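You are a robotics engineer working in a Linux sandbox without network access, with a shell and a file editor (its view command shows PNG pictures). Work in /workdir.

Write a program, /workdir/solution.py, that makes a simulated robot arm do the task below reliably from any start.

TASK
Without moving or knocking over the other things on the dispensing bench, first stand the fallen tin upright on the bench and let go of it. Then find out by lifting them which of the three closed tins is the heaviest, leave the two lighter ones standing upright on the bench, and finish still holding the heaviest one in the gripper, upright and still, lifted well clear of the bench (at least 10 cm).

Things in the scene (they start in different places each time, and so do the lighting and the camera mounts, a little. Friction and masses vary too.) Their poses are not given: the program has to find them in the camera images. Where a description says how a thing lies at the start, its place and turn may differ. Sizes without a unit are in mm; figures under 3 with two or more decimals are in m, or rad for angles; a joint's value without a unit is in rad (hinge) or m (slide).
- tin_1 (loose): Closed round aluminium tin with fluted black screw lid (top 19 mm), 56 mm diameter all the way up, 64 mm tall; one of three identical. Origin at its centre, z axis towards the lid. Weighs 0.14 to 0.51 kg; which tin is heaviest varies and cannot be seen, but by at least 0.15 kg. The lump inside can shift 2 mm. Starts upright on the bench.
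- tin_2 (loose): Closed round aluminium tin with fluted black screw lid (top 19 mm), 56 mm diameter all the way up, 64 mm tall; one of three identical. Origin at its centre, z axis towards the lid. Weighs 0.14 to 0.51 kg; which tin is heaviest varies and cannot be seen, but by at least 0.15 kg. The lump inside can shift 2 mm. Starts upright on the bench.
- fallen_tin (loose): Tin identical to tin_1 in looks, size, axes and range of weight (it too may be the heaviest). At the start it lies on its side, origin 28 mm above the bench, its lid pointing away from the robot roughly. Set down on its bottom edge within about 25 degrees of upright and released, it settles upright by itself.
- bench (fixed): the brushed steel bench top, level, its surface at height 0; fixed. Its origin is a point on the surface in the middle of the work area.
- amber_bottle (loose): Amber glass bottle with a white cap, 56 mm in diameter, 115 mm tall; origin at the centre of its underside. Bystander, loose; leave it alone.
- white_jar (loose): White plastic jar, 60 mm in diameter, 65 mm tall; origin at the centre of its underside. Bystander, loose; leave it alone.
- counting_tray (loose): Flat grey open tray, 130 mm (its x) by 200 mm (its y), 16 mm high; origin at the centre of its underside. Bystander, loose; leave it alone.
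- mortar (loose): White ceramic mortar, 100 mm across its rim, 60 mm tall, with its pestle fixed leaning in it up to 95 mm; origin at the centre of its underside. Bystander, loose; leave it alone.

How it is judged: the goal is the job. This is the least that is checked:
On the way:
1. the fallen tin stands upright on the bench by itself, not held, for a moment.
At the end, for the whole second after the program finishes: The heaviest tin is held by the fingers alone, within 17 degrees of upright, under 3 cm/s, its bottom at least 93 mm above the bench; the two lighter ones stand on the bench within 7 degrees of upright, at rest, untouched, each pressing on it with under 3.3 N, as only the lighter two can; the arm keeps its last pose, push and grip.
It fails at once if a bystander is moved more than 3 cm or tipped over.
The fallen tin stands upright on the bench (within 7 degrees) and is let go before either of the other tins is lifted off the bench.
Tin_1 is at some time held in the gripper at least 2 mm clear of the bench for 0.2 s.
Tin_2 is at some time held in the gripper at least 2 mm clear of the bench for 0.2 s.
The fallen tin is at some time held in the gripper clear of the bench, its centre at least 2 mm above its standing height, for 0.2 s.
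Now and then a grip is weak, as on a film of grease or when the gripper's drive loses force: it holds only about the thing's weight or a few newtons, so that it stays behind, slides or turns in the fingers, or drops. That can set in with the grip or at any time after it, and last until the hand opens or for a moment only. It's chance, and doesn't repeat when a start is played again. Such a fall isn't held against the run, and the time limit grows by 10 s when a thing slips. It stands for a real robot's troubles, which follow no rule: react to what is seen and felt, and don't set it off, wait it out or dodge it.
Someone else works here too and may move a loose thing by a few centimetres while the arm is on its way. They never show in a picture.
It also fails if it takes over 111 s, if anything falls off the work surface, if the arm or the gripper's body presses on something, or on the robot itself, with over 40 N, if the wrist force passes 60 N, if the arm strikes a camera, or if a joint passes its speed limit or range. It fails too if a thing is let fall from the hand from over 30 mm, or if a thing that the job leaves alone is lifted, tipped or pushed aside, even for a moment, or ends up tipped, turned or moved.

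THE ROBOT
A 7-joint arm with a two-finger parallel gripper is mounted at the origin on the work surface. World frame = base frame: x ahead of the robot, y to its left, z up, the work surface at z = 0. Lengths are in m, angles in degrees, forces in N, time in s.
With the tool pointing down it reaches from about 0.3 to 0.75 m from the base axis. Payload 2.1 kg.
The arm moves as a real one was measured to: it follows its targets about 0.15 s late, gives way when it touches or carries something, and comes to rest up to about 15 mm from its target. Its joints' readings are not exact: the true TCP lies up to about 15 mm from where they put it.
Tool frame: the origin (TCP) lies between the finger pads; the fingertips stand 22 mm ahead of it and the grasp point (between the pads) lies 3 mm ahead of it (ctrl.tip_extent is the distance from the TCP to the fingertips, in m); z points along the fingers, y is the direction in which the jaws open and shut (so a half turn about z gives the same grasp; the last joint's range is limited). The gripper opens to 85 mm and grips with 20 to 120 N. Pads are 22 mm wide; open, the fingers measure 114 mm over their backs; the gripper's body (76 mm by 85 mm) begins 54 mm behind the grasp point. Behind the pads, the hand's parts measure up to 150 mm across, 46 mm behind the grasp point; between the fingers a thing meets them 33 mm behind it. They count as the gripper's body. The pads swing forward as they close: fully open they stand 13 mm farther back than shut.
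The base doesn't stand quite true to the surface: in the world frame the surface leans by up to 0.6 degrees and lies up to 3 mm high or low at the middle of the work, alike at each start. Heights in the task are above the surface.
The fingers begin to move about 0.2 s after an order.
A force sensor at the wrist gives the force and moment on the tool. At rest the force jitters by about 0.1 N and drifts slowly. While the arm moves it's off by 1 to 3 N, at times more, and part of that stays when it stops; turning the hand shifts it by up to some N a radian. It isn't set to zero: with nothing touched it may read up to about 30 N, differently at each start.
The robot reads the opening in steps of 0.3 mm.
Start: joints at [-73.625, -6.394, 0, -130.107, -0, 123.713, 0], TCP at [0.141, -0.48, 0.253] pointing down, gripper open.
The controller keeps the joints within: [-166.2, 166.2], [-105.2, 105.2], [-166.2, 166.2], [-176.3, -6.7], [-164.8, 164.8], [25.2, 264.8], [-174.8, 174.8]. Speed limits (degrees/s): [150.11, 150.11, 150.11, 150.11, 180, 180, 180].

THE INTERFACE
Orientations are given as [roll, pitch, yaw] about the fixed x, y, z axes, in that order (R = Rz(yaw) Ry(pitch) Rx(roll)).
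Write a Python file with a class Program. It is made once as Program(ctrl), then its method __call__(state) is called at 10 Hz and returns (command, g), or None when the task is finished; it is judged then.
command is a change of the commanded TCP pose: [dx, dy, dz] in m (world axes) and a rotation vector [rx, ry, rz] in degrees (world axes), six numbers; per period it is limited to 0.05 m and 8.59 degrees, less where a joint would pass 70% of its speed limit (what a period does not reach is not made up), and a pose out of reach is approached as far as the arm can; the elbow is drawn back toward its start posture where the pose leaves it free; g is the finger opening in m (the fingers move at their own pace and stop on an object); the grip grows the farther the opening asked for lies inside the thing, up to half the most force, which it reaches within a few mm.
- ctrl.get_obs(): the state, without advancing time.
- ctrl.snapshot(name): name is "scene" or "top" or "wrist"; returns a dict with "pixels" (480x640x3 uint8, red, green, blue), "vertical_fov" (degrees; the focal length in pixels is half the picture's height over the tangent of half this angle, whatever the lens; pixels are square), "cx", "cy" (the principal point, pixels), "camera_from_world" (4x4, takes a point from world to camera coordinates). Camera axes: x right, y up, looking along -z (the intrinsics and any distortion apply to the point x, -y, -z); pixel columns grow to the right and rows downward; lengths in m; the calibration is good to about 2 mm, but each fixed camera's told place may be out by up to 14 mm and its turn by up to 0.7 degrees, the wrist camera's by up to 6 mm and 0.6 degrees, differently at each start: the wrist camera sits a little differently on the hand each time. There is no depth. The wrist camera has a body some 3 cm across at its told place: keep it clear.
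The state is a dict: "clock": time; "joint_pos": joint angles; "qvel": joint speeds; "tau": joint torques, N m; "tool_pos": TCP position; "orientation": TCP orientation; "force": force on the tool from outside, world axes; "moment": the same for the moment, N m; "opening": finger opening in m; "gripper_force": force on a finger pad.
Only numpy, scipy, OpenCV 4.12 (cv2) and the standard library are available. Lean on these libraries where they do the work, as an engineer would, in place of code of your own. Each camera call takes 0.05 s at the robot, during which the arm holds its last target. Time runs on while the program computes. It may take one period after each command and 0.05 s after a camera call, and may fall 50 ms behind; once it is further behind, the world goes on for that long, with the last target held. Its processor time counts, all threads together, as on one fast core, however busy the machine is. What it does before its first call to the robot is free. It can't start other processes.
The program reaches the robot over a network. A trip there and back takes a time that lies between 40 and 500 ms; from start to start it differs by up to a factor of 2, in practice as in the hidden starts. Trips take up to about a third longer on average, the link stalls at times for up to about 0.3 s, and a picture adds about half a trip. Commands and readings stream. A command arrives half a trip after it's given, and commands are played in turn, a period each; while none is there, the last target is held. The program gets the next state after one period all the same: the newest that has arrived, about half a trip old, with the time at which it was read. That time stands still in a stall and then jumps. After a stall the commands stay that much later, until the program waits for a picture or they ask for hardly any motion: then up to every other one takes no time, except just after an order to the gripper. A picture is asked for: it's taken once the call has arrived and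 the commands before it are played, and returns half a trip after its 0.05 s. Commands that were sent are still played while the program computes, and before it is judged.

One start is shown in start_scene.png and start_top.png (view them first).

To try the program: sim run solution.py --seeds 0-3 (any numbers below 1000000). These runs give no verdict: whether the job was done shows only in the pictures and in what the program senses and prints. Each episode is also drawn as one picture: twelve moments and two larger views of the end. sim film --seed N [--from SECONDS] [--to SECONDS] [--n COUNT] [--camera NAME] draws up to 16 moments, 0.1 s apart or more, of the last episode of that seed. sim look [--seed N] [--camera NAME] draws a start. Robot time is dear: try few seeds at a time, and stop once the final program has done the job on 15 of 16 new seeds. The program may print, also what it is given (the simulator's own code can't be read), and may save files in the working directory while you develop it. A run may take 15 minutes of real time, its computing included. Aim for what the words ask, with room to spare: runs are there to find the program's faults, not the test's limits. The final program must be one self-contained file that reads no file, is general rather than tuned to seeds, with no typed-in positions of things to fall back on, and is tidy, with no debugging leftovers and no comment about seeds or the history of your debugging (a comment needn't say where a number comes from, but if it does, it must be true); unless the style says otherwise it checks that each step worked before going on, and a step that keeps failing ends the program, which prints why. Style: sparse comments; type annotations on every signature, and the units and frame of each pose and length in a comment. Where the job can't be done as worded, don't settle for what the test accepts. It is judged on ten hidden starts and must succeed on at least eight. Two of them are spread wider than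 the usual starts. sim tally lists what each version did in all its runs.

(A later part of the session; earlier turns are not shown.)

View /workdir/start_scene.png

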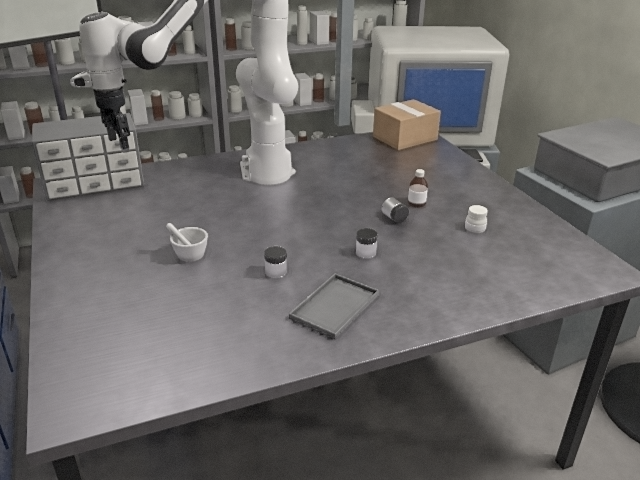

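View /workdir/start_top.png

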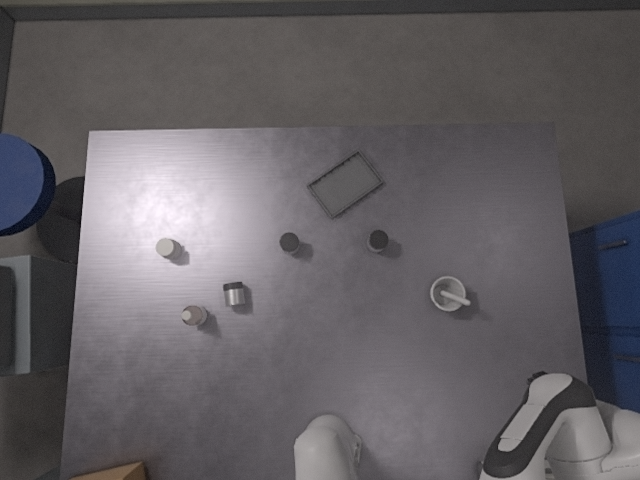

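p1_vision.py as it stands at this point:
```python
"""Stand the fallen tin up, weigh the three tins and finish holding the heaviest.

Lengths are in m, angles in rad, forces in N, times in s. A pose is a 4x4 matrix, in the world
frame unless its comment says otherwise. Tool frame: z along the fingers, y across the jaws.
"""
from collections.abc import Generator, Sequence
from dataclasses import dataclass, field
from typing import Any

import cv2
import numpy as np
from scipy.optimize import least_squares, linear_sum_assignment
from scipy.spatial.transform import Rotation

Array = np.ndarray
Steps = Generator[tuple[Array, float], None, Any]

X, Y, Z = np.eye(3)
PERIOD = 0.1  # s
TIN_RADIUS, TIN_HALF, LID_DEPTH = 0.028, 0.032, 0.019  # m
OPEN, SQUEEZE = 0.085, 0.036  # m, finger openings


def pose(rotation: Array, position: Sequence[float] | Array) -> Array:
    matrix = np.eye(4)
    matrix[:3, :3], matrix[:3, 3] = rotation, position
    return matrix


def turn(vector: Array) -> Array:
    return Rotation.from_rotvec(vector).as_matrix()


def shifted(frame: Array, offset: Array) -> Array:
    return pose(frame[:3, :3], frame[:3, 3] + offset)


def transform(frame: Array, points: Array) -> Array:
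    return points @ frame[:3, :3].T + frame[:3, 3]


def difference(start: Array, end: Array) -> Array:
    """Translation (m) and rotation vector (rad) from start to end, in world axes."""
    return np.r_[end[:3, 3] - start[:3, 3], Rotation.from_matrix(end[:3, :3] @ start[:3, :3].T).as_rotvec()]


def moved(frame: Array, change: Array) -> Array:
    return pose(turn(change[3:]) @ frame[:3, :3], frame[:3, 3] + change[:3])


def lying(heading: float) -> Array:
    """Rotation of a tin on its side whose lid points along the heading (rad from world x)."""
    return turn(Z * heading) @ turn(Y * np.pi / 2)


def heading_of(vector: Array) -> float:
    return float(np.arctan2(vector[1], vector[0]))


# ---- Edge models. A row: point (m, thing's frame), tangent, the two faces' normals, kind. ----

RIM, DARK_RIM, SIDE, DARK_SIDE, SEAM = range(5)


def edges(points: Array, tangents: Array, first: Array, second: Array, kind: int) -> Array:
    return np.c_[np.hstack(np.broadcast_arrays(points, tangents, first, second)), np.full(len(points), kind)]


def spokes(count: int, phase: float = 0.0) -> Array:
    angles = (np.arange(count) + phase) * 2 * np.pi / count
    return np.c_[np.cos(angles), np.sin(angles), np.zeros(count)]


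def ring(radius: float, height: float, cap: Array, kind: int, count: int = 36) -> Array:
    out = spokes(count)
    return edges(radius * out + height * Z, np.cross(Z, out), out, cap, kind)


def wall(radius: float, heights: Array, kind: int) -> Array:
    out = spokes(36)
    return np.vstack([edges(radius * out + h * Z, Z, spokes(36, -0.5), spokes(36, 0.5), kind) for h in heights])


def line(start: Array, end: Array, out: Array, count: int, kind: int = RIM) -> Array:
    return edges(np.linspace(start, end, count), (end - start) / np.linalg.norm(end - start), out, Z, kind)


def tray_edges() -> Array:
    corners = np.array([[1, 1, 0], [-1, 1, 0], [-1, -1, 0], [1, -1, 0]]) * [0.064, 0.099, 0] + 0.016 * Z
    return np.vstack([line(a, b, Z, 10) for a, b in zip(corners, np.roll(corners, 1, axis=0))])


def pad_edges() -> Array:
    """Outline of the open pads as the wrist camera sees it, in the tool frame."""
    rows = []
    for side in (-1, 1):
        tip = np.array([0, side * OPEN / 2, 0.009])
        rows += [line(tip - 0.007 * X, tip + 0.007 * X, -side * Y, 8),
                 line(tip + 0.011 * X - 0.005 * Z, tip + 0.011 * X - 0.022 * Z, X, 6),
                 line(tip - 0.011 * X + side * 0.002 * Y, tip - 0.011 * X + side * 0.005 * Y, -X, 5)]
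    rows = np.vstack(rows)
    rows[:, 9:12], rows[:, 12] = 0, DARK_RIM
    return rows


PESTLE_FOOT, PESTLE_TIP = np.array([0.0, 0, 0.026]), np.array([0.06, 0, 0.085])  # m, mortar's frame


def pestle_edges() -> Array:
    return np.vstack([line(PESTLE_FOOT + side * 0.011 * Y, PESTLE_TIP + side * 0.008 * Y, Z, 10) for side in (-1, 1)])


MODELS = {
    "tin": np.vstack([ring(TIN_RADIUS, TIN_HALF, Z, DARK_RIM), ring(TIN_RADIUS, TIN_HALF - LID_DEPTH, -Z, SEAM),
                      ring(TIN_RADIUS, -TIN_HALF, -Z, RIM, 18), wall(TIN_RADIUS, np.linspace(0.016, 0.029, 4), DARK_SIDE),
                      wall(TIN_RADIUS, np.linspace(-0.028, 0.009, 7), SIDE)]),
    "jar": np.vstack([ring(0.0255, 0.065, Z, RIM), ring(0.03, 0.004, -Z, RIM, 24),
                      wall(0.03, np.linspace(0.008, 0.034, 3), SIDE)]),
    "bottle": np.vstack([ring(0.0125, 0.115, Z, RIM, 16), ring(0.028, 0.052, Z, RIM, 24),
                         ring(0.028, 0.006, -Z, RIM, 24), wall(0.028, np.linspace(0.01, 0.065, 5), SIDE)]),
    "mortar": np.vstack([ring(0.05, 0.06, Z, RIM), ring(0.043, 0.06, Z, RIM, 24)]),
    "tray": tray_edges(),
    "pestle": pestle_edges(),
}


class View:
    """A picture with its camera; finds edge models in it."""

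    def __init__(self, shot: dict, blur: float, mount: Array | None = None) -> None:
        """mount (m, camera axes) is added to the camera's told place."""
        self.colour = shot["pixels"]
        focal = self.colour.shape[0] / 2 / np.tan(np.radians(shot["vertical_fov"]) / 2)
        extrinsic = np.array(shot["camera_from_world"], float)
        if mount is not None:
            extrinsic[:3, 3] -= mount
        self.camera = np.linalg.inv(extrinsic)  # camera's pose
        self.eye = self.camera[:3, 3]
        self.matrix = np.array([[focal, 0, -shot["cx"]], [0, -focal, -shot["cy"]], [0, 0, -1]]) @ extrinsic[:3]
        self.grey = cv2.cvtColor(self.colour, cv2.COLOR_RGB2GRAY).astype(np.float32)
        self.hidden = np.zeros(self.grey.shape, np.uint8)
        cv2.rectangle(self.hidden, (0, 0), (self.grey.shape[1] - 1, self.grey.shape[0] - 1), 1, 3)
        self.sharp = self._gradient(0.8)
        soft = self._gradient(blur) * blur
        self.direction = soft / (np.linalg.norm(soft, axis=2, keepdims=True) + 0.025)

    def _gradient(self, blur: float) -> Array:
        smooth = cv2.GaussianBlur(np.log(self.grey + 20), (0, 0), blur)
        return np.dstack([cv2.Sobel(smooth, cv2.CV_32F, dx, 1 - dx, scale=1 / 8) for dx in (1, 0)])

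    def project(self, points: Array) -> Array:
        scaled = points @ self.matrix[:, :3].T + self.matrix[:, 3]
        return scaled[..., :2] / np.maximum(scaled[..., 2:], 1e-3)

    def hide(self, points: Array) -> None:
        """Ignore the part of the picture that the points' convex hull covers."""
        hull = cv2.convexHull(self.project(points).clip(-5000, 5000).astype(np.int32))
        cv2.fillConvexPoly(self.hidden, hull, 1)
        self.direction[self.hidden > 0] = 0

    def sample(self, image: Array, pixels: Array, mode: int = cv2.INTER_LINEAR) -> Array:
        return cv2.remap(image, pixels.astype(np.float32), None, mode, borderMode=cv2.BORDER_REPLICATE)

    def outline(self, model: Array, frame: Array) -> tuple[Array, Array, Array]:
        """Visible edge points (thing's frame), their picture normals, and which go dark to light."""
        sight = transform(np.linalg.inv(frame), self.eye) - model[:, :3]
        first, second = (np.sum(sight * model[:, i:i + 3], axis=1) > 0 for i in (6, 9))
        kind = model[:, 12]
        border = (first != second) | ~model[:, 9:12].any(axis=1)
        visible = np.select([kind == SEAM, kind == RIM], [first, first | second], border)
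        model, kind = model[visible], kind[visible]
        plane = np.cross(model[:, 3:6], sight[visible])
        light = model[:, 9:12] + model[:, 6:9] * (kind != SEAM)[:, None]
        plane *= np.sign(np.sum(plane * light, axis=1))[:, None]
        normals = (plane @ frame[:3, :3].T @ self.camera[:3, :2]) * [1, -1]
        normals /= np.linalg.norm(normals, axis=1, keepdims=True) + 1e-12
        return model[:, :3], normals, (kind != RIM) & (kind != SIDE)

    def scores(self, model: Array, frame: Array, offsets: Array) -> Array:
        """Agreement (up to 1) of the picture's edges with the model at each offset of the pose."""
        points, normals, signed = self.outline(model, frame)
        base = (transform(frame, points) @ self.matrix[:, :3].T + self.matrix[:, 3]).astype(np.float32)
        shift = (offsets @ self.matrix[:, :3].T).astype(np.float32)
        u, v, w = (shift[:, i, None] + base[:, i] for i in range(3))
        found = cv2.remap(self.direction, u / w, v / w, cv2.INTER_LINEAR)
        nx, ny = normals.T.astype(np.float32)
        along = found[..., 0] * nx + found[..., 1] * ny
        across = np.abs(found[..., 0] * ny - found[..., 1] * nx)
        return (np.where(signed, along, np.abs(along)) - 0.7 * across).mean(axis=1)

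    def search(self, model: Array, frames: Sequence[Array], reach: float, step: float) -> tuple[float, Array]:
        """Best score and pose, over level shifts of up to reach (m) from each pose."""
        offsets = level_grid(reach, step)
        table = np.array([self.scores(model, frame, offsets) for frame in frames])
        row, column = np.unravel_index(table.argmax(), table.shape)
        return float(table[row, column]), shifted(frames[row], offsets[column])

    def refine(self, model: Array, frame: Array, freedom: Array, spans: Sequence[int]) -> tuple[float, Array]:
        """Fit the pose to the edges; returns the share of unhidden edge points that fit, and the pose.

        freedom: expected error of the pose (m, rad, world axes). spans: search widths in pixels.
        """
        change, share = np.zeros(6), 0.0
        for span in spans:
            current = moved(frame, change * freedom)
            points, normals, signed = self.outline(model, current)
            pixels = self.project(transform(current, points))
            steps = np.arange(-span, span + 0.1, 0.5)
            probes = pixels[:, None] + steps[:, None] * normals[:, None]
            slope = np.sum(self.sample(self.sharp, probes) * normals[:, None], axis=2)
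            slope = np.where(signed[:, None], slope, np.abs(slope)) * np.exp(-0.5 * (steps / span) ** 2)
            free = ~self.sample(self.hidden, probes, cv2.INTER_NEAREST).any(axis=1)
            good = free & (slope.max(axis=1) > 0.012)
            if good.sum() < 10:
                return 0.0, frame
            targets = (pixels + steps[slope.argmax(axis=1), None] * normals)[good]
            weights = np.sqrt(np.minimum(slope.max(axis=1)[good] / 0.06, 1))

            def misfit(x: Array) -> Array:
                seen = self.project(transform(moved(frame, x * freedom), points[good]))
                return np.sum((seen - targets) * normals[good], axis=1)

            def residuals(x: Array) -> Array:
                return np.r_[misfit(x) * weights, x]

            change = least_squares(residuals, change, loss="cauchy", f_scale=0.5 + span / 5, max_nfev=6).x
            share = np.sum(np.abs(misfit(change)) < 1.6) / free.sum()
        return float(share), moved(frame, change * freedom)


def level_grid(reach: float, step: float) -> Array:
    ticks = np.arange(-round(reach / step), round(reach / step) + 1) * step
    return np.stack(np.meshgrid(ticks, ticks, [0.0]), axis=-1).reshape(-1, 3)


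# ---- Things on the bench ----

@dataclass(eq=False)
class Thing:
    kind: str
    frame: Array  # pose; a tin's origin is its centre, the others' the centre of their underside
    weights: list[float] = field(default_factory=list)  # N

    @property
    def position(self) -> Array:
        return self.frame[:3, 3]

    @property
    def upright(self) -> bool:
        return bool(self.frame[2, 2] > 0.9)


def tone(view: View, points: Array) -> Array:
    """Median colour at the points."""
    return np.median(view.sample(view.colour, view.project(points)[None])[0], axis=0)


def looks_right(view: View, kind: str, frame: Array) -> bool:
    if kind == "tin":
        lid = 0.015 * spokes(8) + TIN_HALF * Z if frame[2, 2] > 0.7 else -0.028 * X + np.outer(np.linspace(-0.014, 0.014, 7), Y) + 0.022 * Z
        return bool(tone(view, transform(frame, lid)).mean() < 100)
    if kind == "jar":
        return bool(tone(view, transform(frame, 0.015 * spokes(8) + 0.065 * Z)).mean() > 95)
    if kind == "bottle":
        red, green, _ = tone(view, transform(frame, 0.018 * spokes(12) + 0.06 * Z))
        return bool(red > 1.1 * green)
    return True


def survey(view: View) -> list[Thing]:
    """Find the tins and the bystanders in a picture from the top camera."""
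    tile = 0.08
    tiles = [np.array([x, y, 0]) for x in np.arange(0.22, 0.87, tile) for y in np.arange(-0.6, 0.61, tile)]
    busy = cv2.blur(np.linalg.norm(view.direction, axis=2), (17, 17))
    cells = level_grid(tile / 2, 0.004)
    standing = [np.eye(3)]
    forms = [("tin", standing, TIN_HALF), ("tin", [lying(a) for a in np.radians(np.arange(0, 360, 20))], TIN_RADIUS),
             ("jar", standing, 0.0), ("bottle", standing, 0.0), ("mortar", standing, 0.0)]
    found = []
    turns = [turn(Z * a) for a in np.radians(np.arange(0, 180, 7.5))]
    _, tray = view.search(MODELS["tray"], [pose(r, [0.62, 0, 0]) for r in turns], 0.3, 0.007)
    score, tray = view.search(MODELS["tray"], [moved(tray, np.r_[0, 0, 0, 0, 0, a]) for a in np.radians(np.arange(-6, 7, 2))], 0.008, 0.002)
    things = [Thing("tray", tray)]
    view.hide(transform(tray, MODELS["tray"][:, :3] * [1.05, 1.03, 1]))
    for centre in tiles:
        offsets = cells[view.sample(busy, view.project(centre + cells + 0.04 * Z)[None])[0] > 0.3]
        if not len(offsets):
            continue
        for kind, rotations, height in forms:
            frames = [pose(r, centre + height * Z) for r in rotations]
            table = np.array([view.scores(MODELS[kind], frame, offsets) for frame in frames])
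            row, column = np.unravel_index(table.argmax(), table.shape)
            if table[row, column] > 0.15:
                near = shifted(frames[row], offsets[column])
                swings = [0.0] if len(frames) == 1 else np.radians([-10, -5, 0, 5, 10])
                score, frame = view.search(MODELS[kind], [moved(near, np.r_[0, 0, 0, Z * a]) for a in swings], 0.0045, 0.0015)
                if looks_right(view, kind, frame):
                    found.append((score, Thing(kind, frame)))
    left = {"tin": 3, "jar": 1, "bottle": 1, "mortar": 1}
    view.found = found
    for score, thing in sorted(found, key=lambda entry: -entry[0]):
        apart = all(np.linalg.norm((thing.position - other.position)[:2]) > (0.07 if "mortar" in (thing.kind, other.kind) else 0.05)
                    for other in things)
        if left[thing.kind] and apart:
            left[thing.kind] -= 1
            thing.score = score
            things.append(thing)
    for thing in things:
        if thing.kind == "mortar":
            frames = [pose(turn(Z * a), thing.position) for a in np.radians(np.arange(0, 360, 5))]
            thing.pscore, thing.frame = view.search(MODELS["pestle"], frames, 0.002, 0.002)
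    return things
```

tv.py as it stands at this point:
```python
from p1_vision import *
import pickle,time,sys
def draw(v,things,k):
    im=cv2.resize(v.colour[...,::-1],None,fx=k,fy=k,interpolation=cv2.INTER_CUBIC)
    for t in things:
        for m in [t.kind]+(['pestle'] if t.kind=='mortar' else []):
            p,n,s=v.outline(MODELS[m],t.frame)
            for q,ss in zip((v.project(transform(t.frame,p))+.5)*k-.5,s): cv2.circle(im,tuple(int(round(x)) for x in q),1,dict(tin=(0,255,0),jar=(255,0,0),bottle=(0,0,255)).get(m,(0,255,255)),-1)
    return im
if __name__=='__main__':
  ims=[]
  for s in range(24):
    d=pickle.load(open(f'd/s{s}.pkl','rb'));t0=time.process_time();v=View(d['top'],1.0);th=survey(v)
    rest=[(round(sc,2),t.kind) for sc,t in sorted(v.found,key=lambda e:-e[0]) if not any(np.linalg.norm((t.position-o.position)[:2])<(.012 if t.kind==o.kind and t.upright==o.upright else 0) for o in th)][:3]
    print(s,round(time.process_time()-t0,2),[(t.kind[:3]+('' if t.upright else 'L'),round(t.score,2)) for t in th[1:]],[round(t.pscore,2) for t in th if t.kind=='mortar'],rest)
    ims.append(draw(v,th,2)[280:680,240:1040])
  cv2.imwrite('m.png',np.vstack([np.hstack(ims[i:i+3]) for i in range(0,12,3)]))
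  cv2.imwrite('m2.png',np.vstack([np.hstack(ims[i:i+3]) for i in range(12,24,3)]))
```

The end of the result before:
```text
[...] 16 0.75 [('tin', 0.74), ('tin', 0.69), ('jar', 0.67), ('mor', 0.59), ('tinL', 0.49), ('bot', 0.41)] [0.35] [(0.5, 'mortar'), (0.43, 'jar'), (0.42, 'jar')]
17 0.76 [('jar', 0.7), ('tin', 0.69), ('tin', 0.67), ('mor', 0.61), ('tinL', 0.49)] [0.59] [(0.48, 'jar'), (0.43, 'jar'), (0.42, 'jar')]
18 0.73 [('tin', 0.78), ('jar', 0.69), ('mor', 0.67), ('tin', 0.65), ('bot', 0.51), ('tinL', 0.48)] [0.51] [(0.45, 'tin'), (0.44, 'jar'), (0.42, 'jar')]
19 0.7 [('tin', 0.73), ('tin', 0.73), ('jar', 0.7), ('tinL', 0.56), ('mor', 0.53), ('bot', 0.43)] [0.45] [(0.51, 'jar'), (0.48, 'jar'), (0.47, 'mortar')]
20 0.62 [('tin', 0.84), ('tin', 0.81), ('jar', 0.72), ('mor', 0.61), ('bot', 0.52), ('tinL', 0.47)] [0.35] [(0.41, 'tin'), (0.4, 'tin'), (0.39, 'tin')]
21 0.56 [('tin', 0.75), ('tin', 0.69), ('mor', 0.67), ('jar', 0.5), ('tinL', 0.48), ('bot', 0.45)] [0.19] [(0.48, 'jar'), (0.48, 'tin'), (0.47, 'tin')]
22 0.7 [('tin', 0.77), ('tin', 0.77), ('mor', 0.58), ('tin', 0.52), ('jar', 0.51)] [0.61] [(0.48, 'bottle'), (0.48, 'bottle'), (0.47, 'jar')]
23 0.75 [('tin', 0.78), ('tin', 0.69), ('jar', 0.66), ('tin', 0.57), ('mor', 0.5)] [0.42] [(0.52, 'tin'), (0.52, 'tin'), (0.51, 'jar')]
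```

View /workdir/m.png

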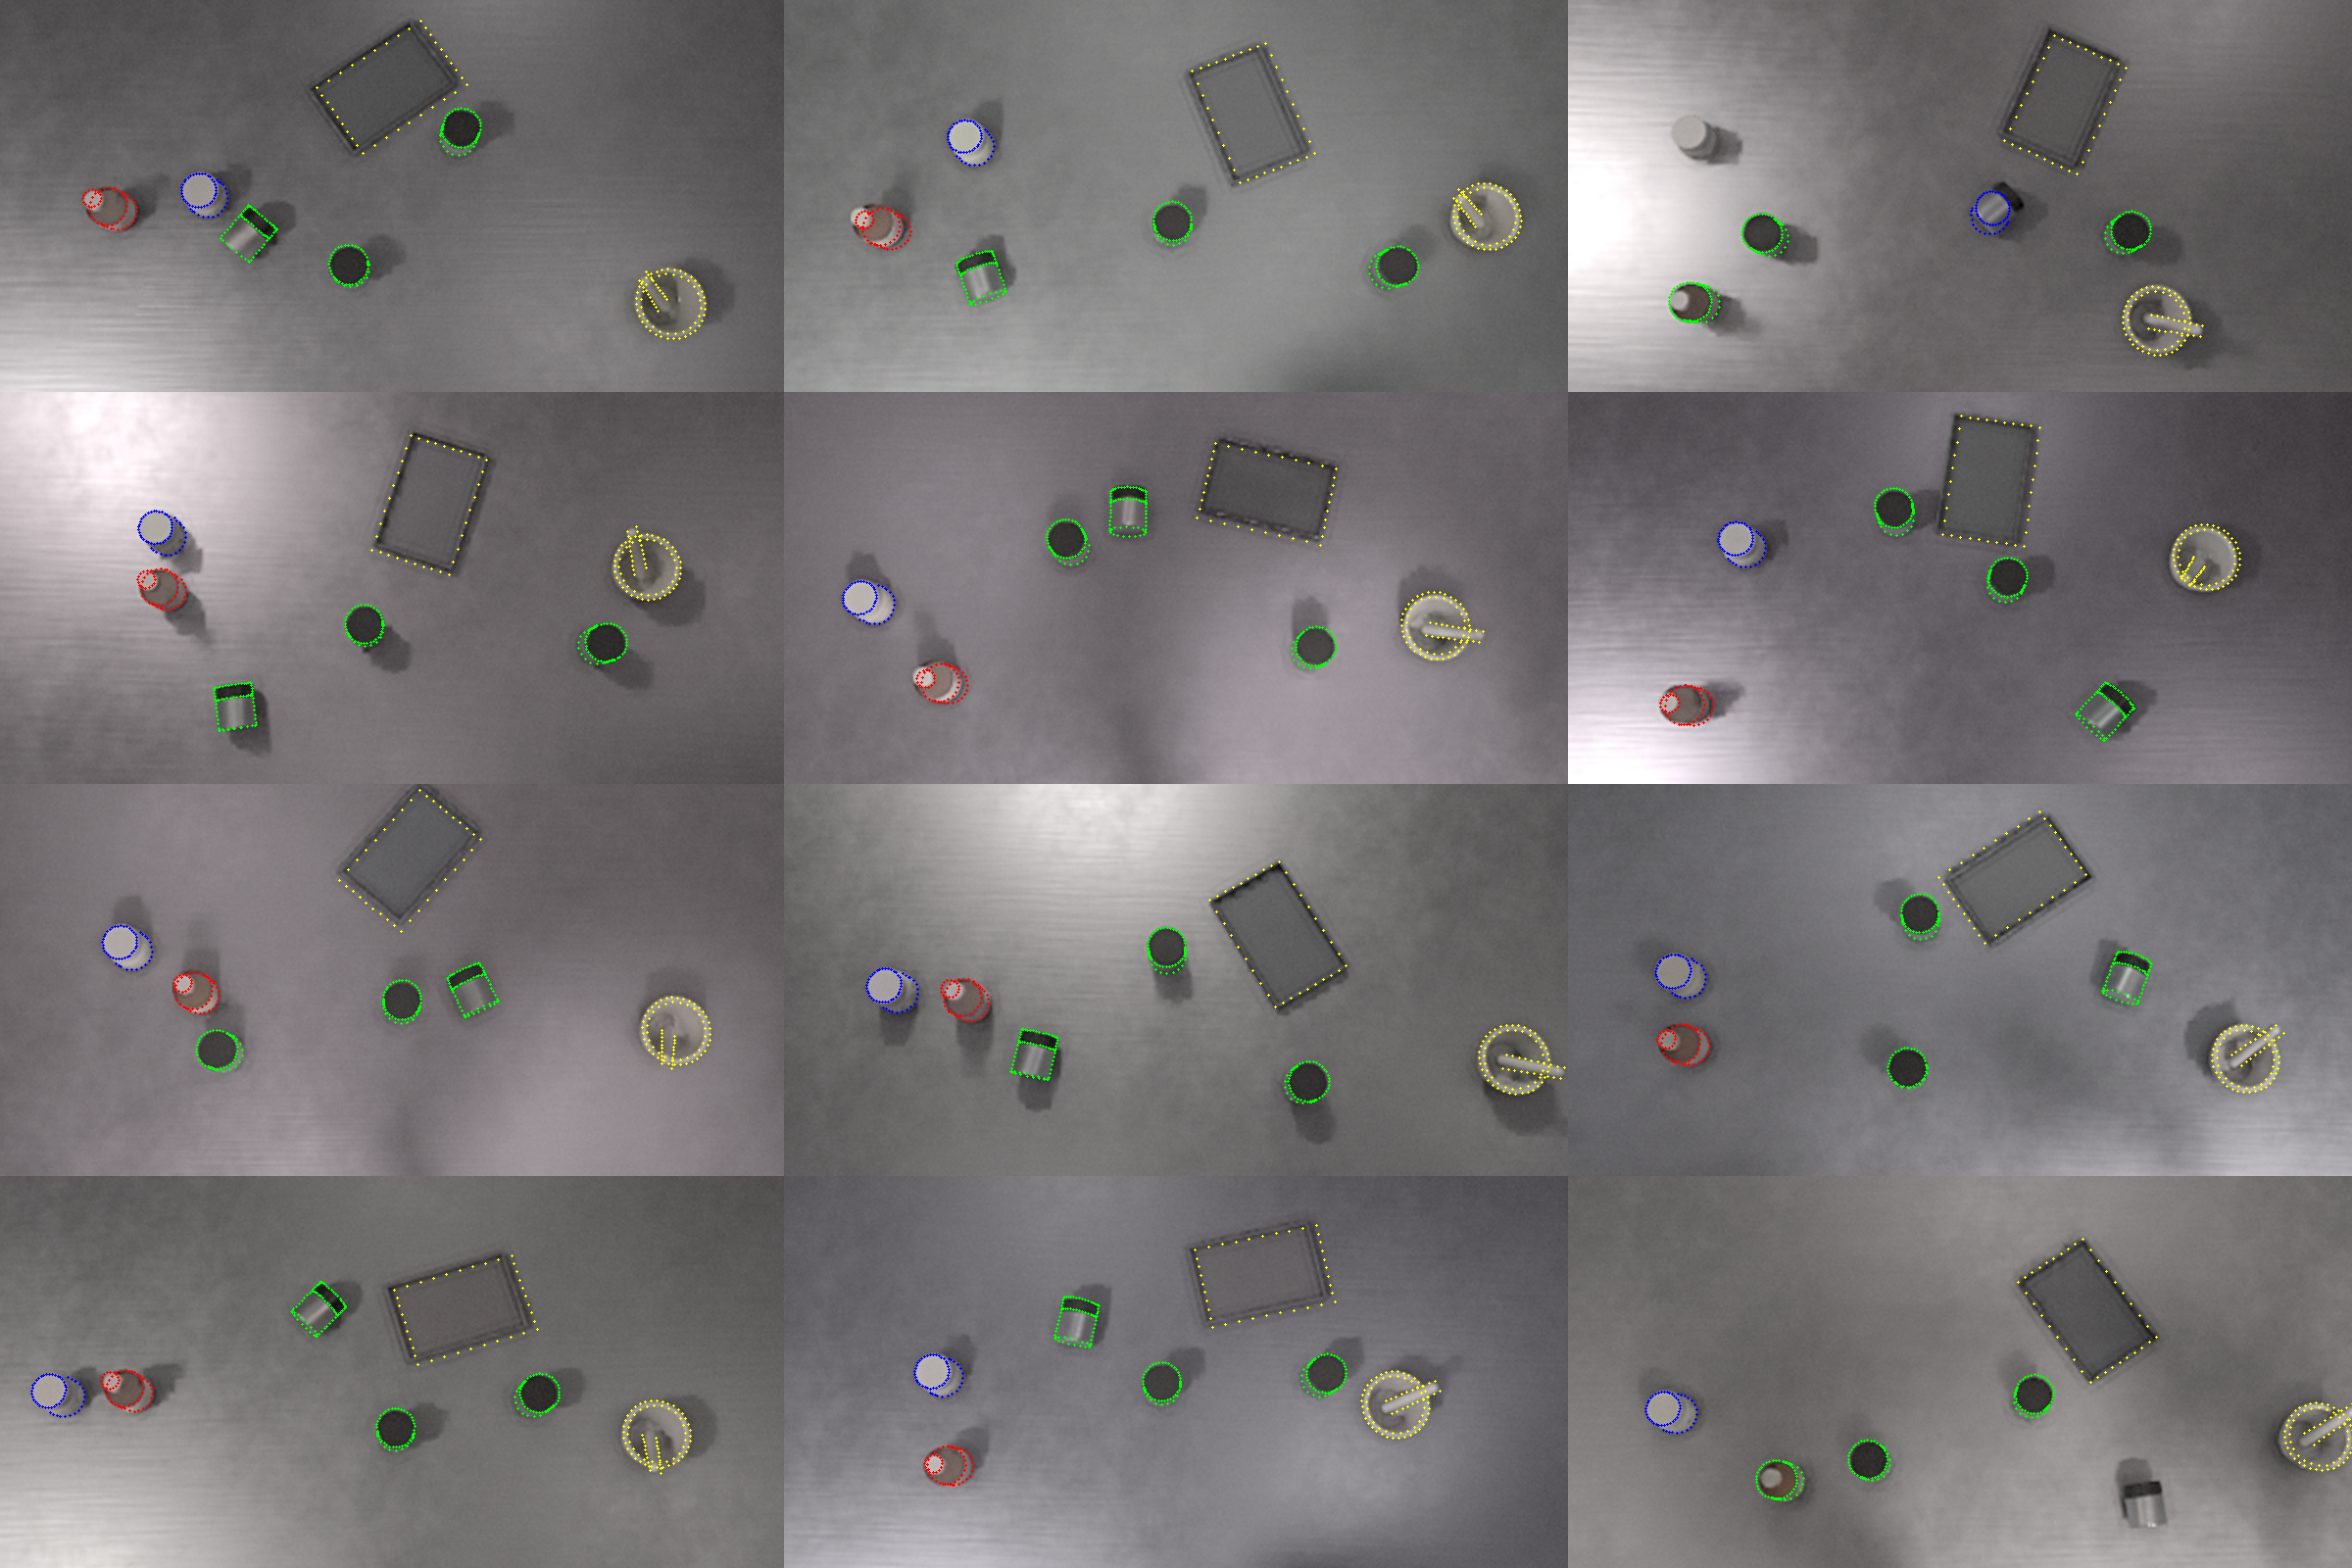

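```bash
cd /workdir; python3 - <<'E'
s=open('p1_vision.py').read()
i=s.index('def tone(')
s=s[:i]+'''def colours(view: View, frame: Array, points: Array) -> Array:
    return view.sample(view.colour, view.project(transform(frame, points))[None])[0].astype(float)


def oddness(view: View, thing: Thing) -> float:
    """How badly (0 to 1) the shades seen from above suit the thing."""
    disc = np.vstack([0.008 * spokes(6), 0.017 * spokes(12)])
    if thing.kind == "bottle":
        glass, bench = (np.median(np.log((c[:, 0] + 5) / (c[:, 1] + 5))) for c in
                        (colours(view, thing.frame, 0.018 * spokes(12) + 0.052 * Z), colours(view, thing.frame, 0.08 * spokes(12))))
        return float(np.clip((0.09 - glass + bench) / 0.07, 0, 1))
    if thing.kind == "mortar":
        return float(np.clip((100 - np.median(colours(view, thing.frame, 0.047 * spokes(24) + 0.06 * Z))) / 30, 0, 1))
    if thing.kind == "jar":
        lid = colours(view, thing.frame, disc + 0.065 * Z).mean(axis=1)
        return float(np.clip(max((105 - lid.mean()) / 30, (lid.std() - 4) / 10), 0, 1))
    if thing.upright:
        lid = colours(view, thing.frame, disc + TIN_HALF * Z).mean(axis=1)
        return float(np.clip(max((lid.mean() - 90) / 30, (lid.std() - 4) / 8), 0, 1))
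    crest = TIN_RADIUS * spokes(36)[15:22]
    lid, body = (colours(view, thing.frame, crest + h * Z).mean() for h in (0.022, -0.008))
    return float(np.clip((lid / (body + 1) - 0.65) / 0.25, 0, 1))


def candidates(view: View) -> list[tuple[float, Thing]]:
    """The best match of every round kind of thing in each patch of the bench that shows edges."""
    tile, standing = 0.08, [np.eye(3)]
    busy = cv2.blur(np.linalg.norm(view.direction, axis=2), (17, 17))
    cells = level_grid(tile / 2, 0.004)
    forms = [("tin", standing, TIN_HALF), ("tin", [lying(a) for a in np.radians(np.arange(0, 360, 20))], TIN_RADIUS),
             ("jar", standing, 0.0), ("bottle", standing, 0.0), ("mortar", standing, 0.0)]
    found = []
    for centre in (np.array([x, y, 0]) for x in np.arange(0.22, 0.87, tile) for y in np.arange(-0.6, 0.61, tile)):
        offsets = cells[view.sample(busy, view.project(centre + cells + 0.04 * Z)[None])[0] > 0.25]
        for kind, rotations, height in forms if len(offsets) else []:
            score, frame = view.search(MODELS[kind], [pose(r, centre + height * Z) for r in rotations], offsets)
            if score > 0.18:
                frames = [frame] if len(rotations) == 1 else swung(frame, 10, 5)
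                score, frame = view.search(MODELS[kind], frames, level_grid(0.0045, 0.0015))
                found.append((score, Thing(kind, frame)))
    return found


def survey(top: View, side: View) -> list[Thing]:
    """Find the tins and the bystanders in the top camera's picture, with the scene camera's second opinion."""
    _, tray = top.search(MODELS["tray"], swung(pose(np.eye(3), [0.6, 0, 0]), 84, 8), level_grid(0.33, 0.007))
    _, tray = top.search(MODELS["tray"], swung(tray, 6, 2), level_grid(0.008, 0.002))
    top.hide(transform(tray, MODELS["tray"][:, :3]))
    rated = []
    for score, thing in candidates(top):
        score -= 0.35 * oddness(top, thing)
        if score > 0.15:
            rated.append((score + 0.5 * side.search(MODELS[thing.kind], [thing.frame], level_grid(0.06, 0.003))[0], thing))
    top.found = rated
    things, left = [], {"tin": 3, "jar": 1, "bottle": 1, "mortar": 1}
    for score, thing in sorted(rated, key=lambda entry: -entry[0]):
        apart = all(distance(thing.position, other.position) > (0.07 if "mortar" in (thing.kind, other.kind) else 0.05)
                    for other in things)
        if left[thing.kind] and apart:
            left[thing.kind] -= 1
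            thing.score = score
            things.append(thing)
            if thing.kind == "mortar":
                score, thing.frame = top.search(MODELS["pestle"], swung(thing.frame, 180, 5), level_grid(0.002, 0.002))
                thing.pscore = score
                if score > 0.4:
                    things.append(Thing("pestle", thing.frame))
    return things + [Thing("tray", tray)]
'''
s=s.replace('''frames: Sequence[Array], reach: float, step: float) -> tuple[float, Array]:
        """Best score and pose, over level shifts of up to reach (m) from each pose."""
        offsets = level_grid(reach, step)
''','''frames: Sequence[Array], offsets: Array) -> tuple[float, Array]:
        """Best score and pose, over all the offsets (m, world axes) of each pose."""
''')
s=s.replace('''# ---- Things on''','''def swung(frame: Array, widest_degrees: float, step_degrees: float) -> list[Array]:
    """The pose turned about the vertical by a range of angles."""
    angles = np.radians(np.arange(-widest_degrees, widest_degrees + 1e-6, step_degrees))
    return [pose(turn(Z * a) @ frame[:3, :3], frame[:3, 3]) for a in angles]


def distance(a: Array, b: Array) -> float:
    """Level distance (m) between two points."""
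    return float(np.hypot(a[0] - b[0], a[1] - b[1]))


# ---- Things on''')
open('p1_vision.py','w').write(s)
t=open('tv.py').read()
t=t.replace("th=survey(v)","th=survey(v,View(d['scene'],1.0))").replace("for t in th[1:]]","for t in th if hasattr(t,'score')]").replace("+(['pestle'] if t.kind=='mortar' else [])","").replace("(.012 if","(.03 if")
open('tv.py','w').write(t)
E
python3 tv.py
```

View /workdir/m2.png

```text
0 0.82 [('tin', 1.07), ('tin', 1.01), ('jar', 0.9), ('mor', 0.84), ('tinL', 0.79), ('bot', 0.59)] [0.55] [(0.6, 'jar'), (0.55, 'jar'), (0.55, 'jar')]
1 0.85 [('tin', 1.13), ('tin', 1.05), ('jar', 0.99), ('mor', 0.86), ('tinL', 0.85), ('bot', 0.68)] [0.55] [(0.67, 'jar'), (0.67, 'jar'), (0.65, 'jar')]
2 0.98 [('tin', 0.97), ('tin', 0.97), ('mor', 0.85), ('jar', 0.81), ('tinL', 0.79), ('bot', 0.78)] [0.47] [(0.64, 'tin'), (0.64, 'tin'), (0.58, 'jar')]
3 0.85 [('tin', 1.05), ('tin', 0.95), ('mor', 0.94), ('jar', 0.93), ('tinL', 0.82), ('bot', 0.57)] [0.52] [(0.58, 'jar'), (0.56, 'jar'), (0.52, 'jar')]
4 0.85 [('tin', 1.12), ('tin', 1.05), ('jar', 1.04), ('mor', 0.86), ('tinL', 0.73), ('bot', 0.62)] [0.66] [(0.67, 'jar'), (0.58, 'jar'), (0.55, 'jar')]
5 0.99 [('jar', 1.02), ('tin', 0.98), ('mor', 0.97), ('tin', 0.97), ('tinL', 0.67), ('bot', 0.67)] [0.48] [(0.58, 'jar'), (0.53, 'tin'), (0.51, 'jar')]
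6 0.75 [('tin', 1.18), ('tin', 0.98), ('jar', 0.97), ('mor', 0.92), ('tinL', 0.83), ('bot', 0.68)] [0.23] [(0.72, 'jar'), (0.64, 'tin'), (0.55, 'mortar')]
7 0.89 [('tin', 1.08), ('tin', 1.05), ('jar', 1.02), ('mor', 0.86), ('tinL', 0.82), ('bot', 0.66)] [0.59] [(0.64, 'tin'), (0.57, 'jar'), (0.55, 'jar')]
8 0.87 [('tin', 1.18), ('tin', 1.06), ('jar', 1.03), ('mor', 0.86), ('tinL', 0.82), ('bot', 0.73)] [0.4] [(0.76, 'jar'), (0.76, 'jar'), (0.65, 'jar')]
9 0.8 [('tin', 1.07), ('tin', 1.05), ('tinL', 0.82), ('mor', 0.81), ('jar', 0.81), ('bot', 0.75)] [0.56] [(0.63, 'jar'), (0.62, 'jar'), (0.61, 'jar')]
10 0.88 [('tin', 1.09), ('tin', 1.03), ('jar', 0.96), ('mor', 0.84), ('tinL', 0.8), ('bot', 0.7)] [0.5] [(0.62, 'jar'), (0.59, 'jar'), (0.58, 'tin')]
11 0.91 [('tin', 1.13), ('tin', 1.11), ('jar', 1.05), ('tinL', 0.91), ('mor', 0.78), ('bot', 0.73)] [0.62] [(0.69, 'jar'), (0.69, 'jar'), (0.65, 'jar')]
12 0.82 [('tin', 1.1), ('tin', 1.04), ('mor', 0.87), ('jar', 0.83), ('tinL', 0.82), ('bot', 0.7)] [0.29] [(0.64, 'mortar'), (0.64, 'mortar'), (0.62, 'jar')]
13 0.83 [('tin', 1.13), ('tin', 1.06), ('mor', 0.81), ('jar', 0.73), ('tinL', 0.66), ('bot', 0.66)] [0.56] [(0.67, 'jar'), (0.66, 'jar'), (0.6, 'jar')]
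14 0.88 [('tin', 1.1), ('tin', 1.09), ('jar', 0.96), ('mor', 0.76), ('bot', 0.7), ('tinL', 0.65)] [0.49] [(0.66, 'jar'), (0.62, 'mortar'), (0.6, 'jar')]
15 0.83 [('tin', 1.09), ('tin', 1.09), ('jar', 0.93), ('mor', 0.87), ('tinL', 0.75), ('bot', 0.6)] [0.36] [(0.69, 'mortar'), (0.63, 'jar'), (0.54, 'jar')]
16 1.11 [('tin', 1.09), ('tin', 1.03), ('jar', 0.97), ('mor', 0.84), ('tinL', 0.74), ('bot', 0.63)] [0.35] [(0.74, 'mortar'), (0.65, 'jar'), (0.61, 'jar')]
17 1.03 [('tin', 0.98), ('jar', 0.97), ('tin', 0.96), ('mor', 0.87), ('tinL', 0.73), ('bot', 0.55)] [0.59] [(0.53, 'tin'), (0.51, 'jar'), (0.51, 'tin')]
18 1.01 [('tin', 1.18), ('jar', 1.01), ('tin', 0.93), ('mor', 0.92), ('tinL', 0.81), ('bot', 0.7)] [0.51] [(0.75, 'jar'), (0.68, 'tin'), (0.58, 'bottle')]
19 1.07 [('tin', 1.09), ('tin', 1.07), ('jar', 1.04), ('tinL', 0.87), ('mor', 0.8), ('bot', 0.67)] [0.45] [(0.75, 'mortar'), (0.65, 'jar'), (0.65, 'mortar')]
20 1.05 [('tin', 1.19), ('tin', 1.1), ('jar', 1.08), ('mor', 0.87), ('tinL', 0.75), ('bot', 0.72)] [0.35] [(0.73, 'jar'), (0.65, 'jar'), (0.53, 'tin')]
21 0.91 [('tin', 1.07), ('tin', 1.0), ('mor', 0.98), ('jar', 0.87), ('tinL', 0.74), ('bot', 0.6)] [0.19] [(0.64, 'jar'), (0.64, 'jar'), (0.62, 'tin')]
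22 1.12 [('tin', 1.11), ('tin', 1.1), ('mor', 0.82), ('jar', 0.79), ('tin', 0.76), ('bot', 0.67)] [0.61] [(0.71, 'tin'), (0.71, 'tin'), (0.67, 'jar')]
23 1.03 [('tin', 1.13), ('tin', 1.02), ('jar', 1.01), ('mor', 0.76), ('bot', 0.68), ('tinL', 0.63)] [0.42] [(0.66, 'jar'), (0.66, 'jar'), (0.64, 'tin')]
```

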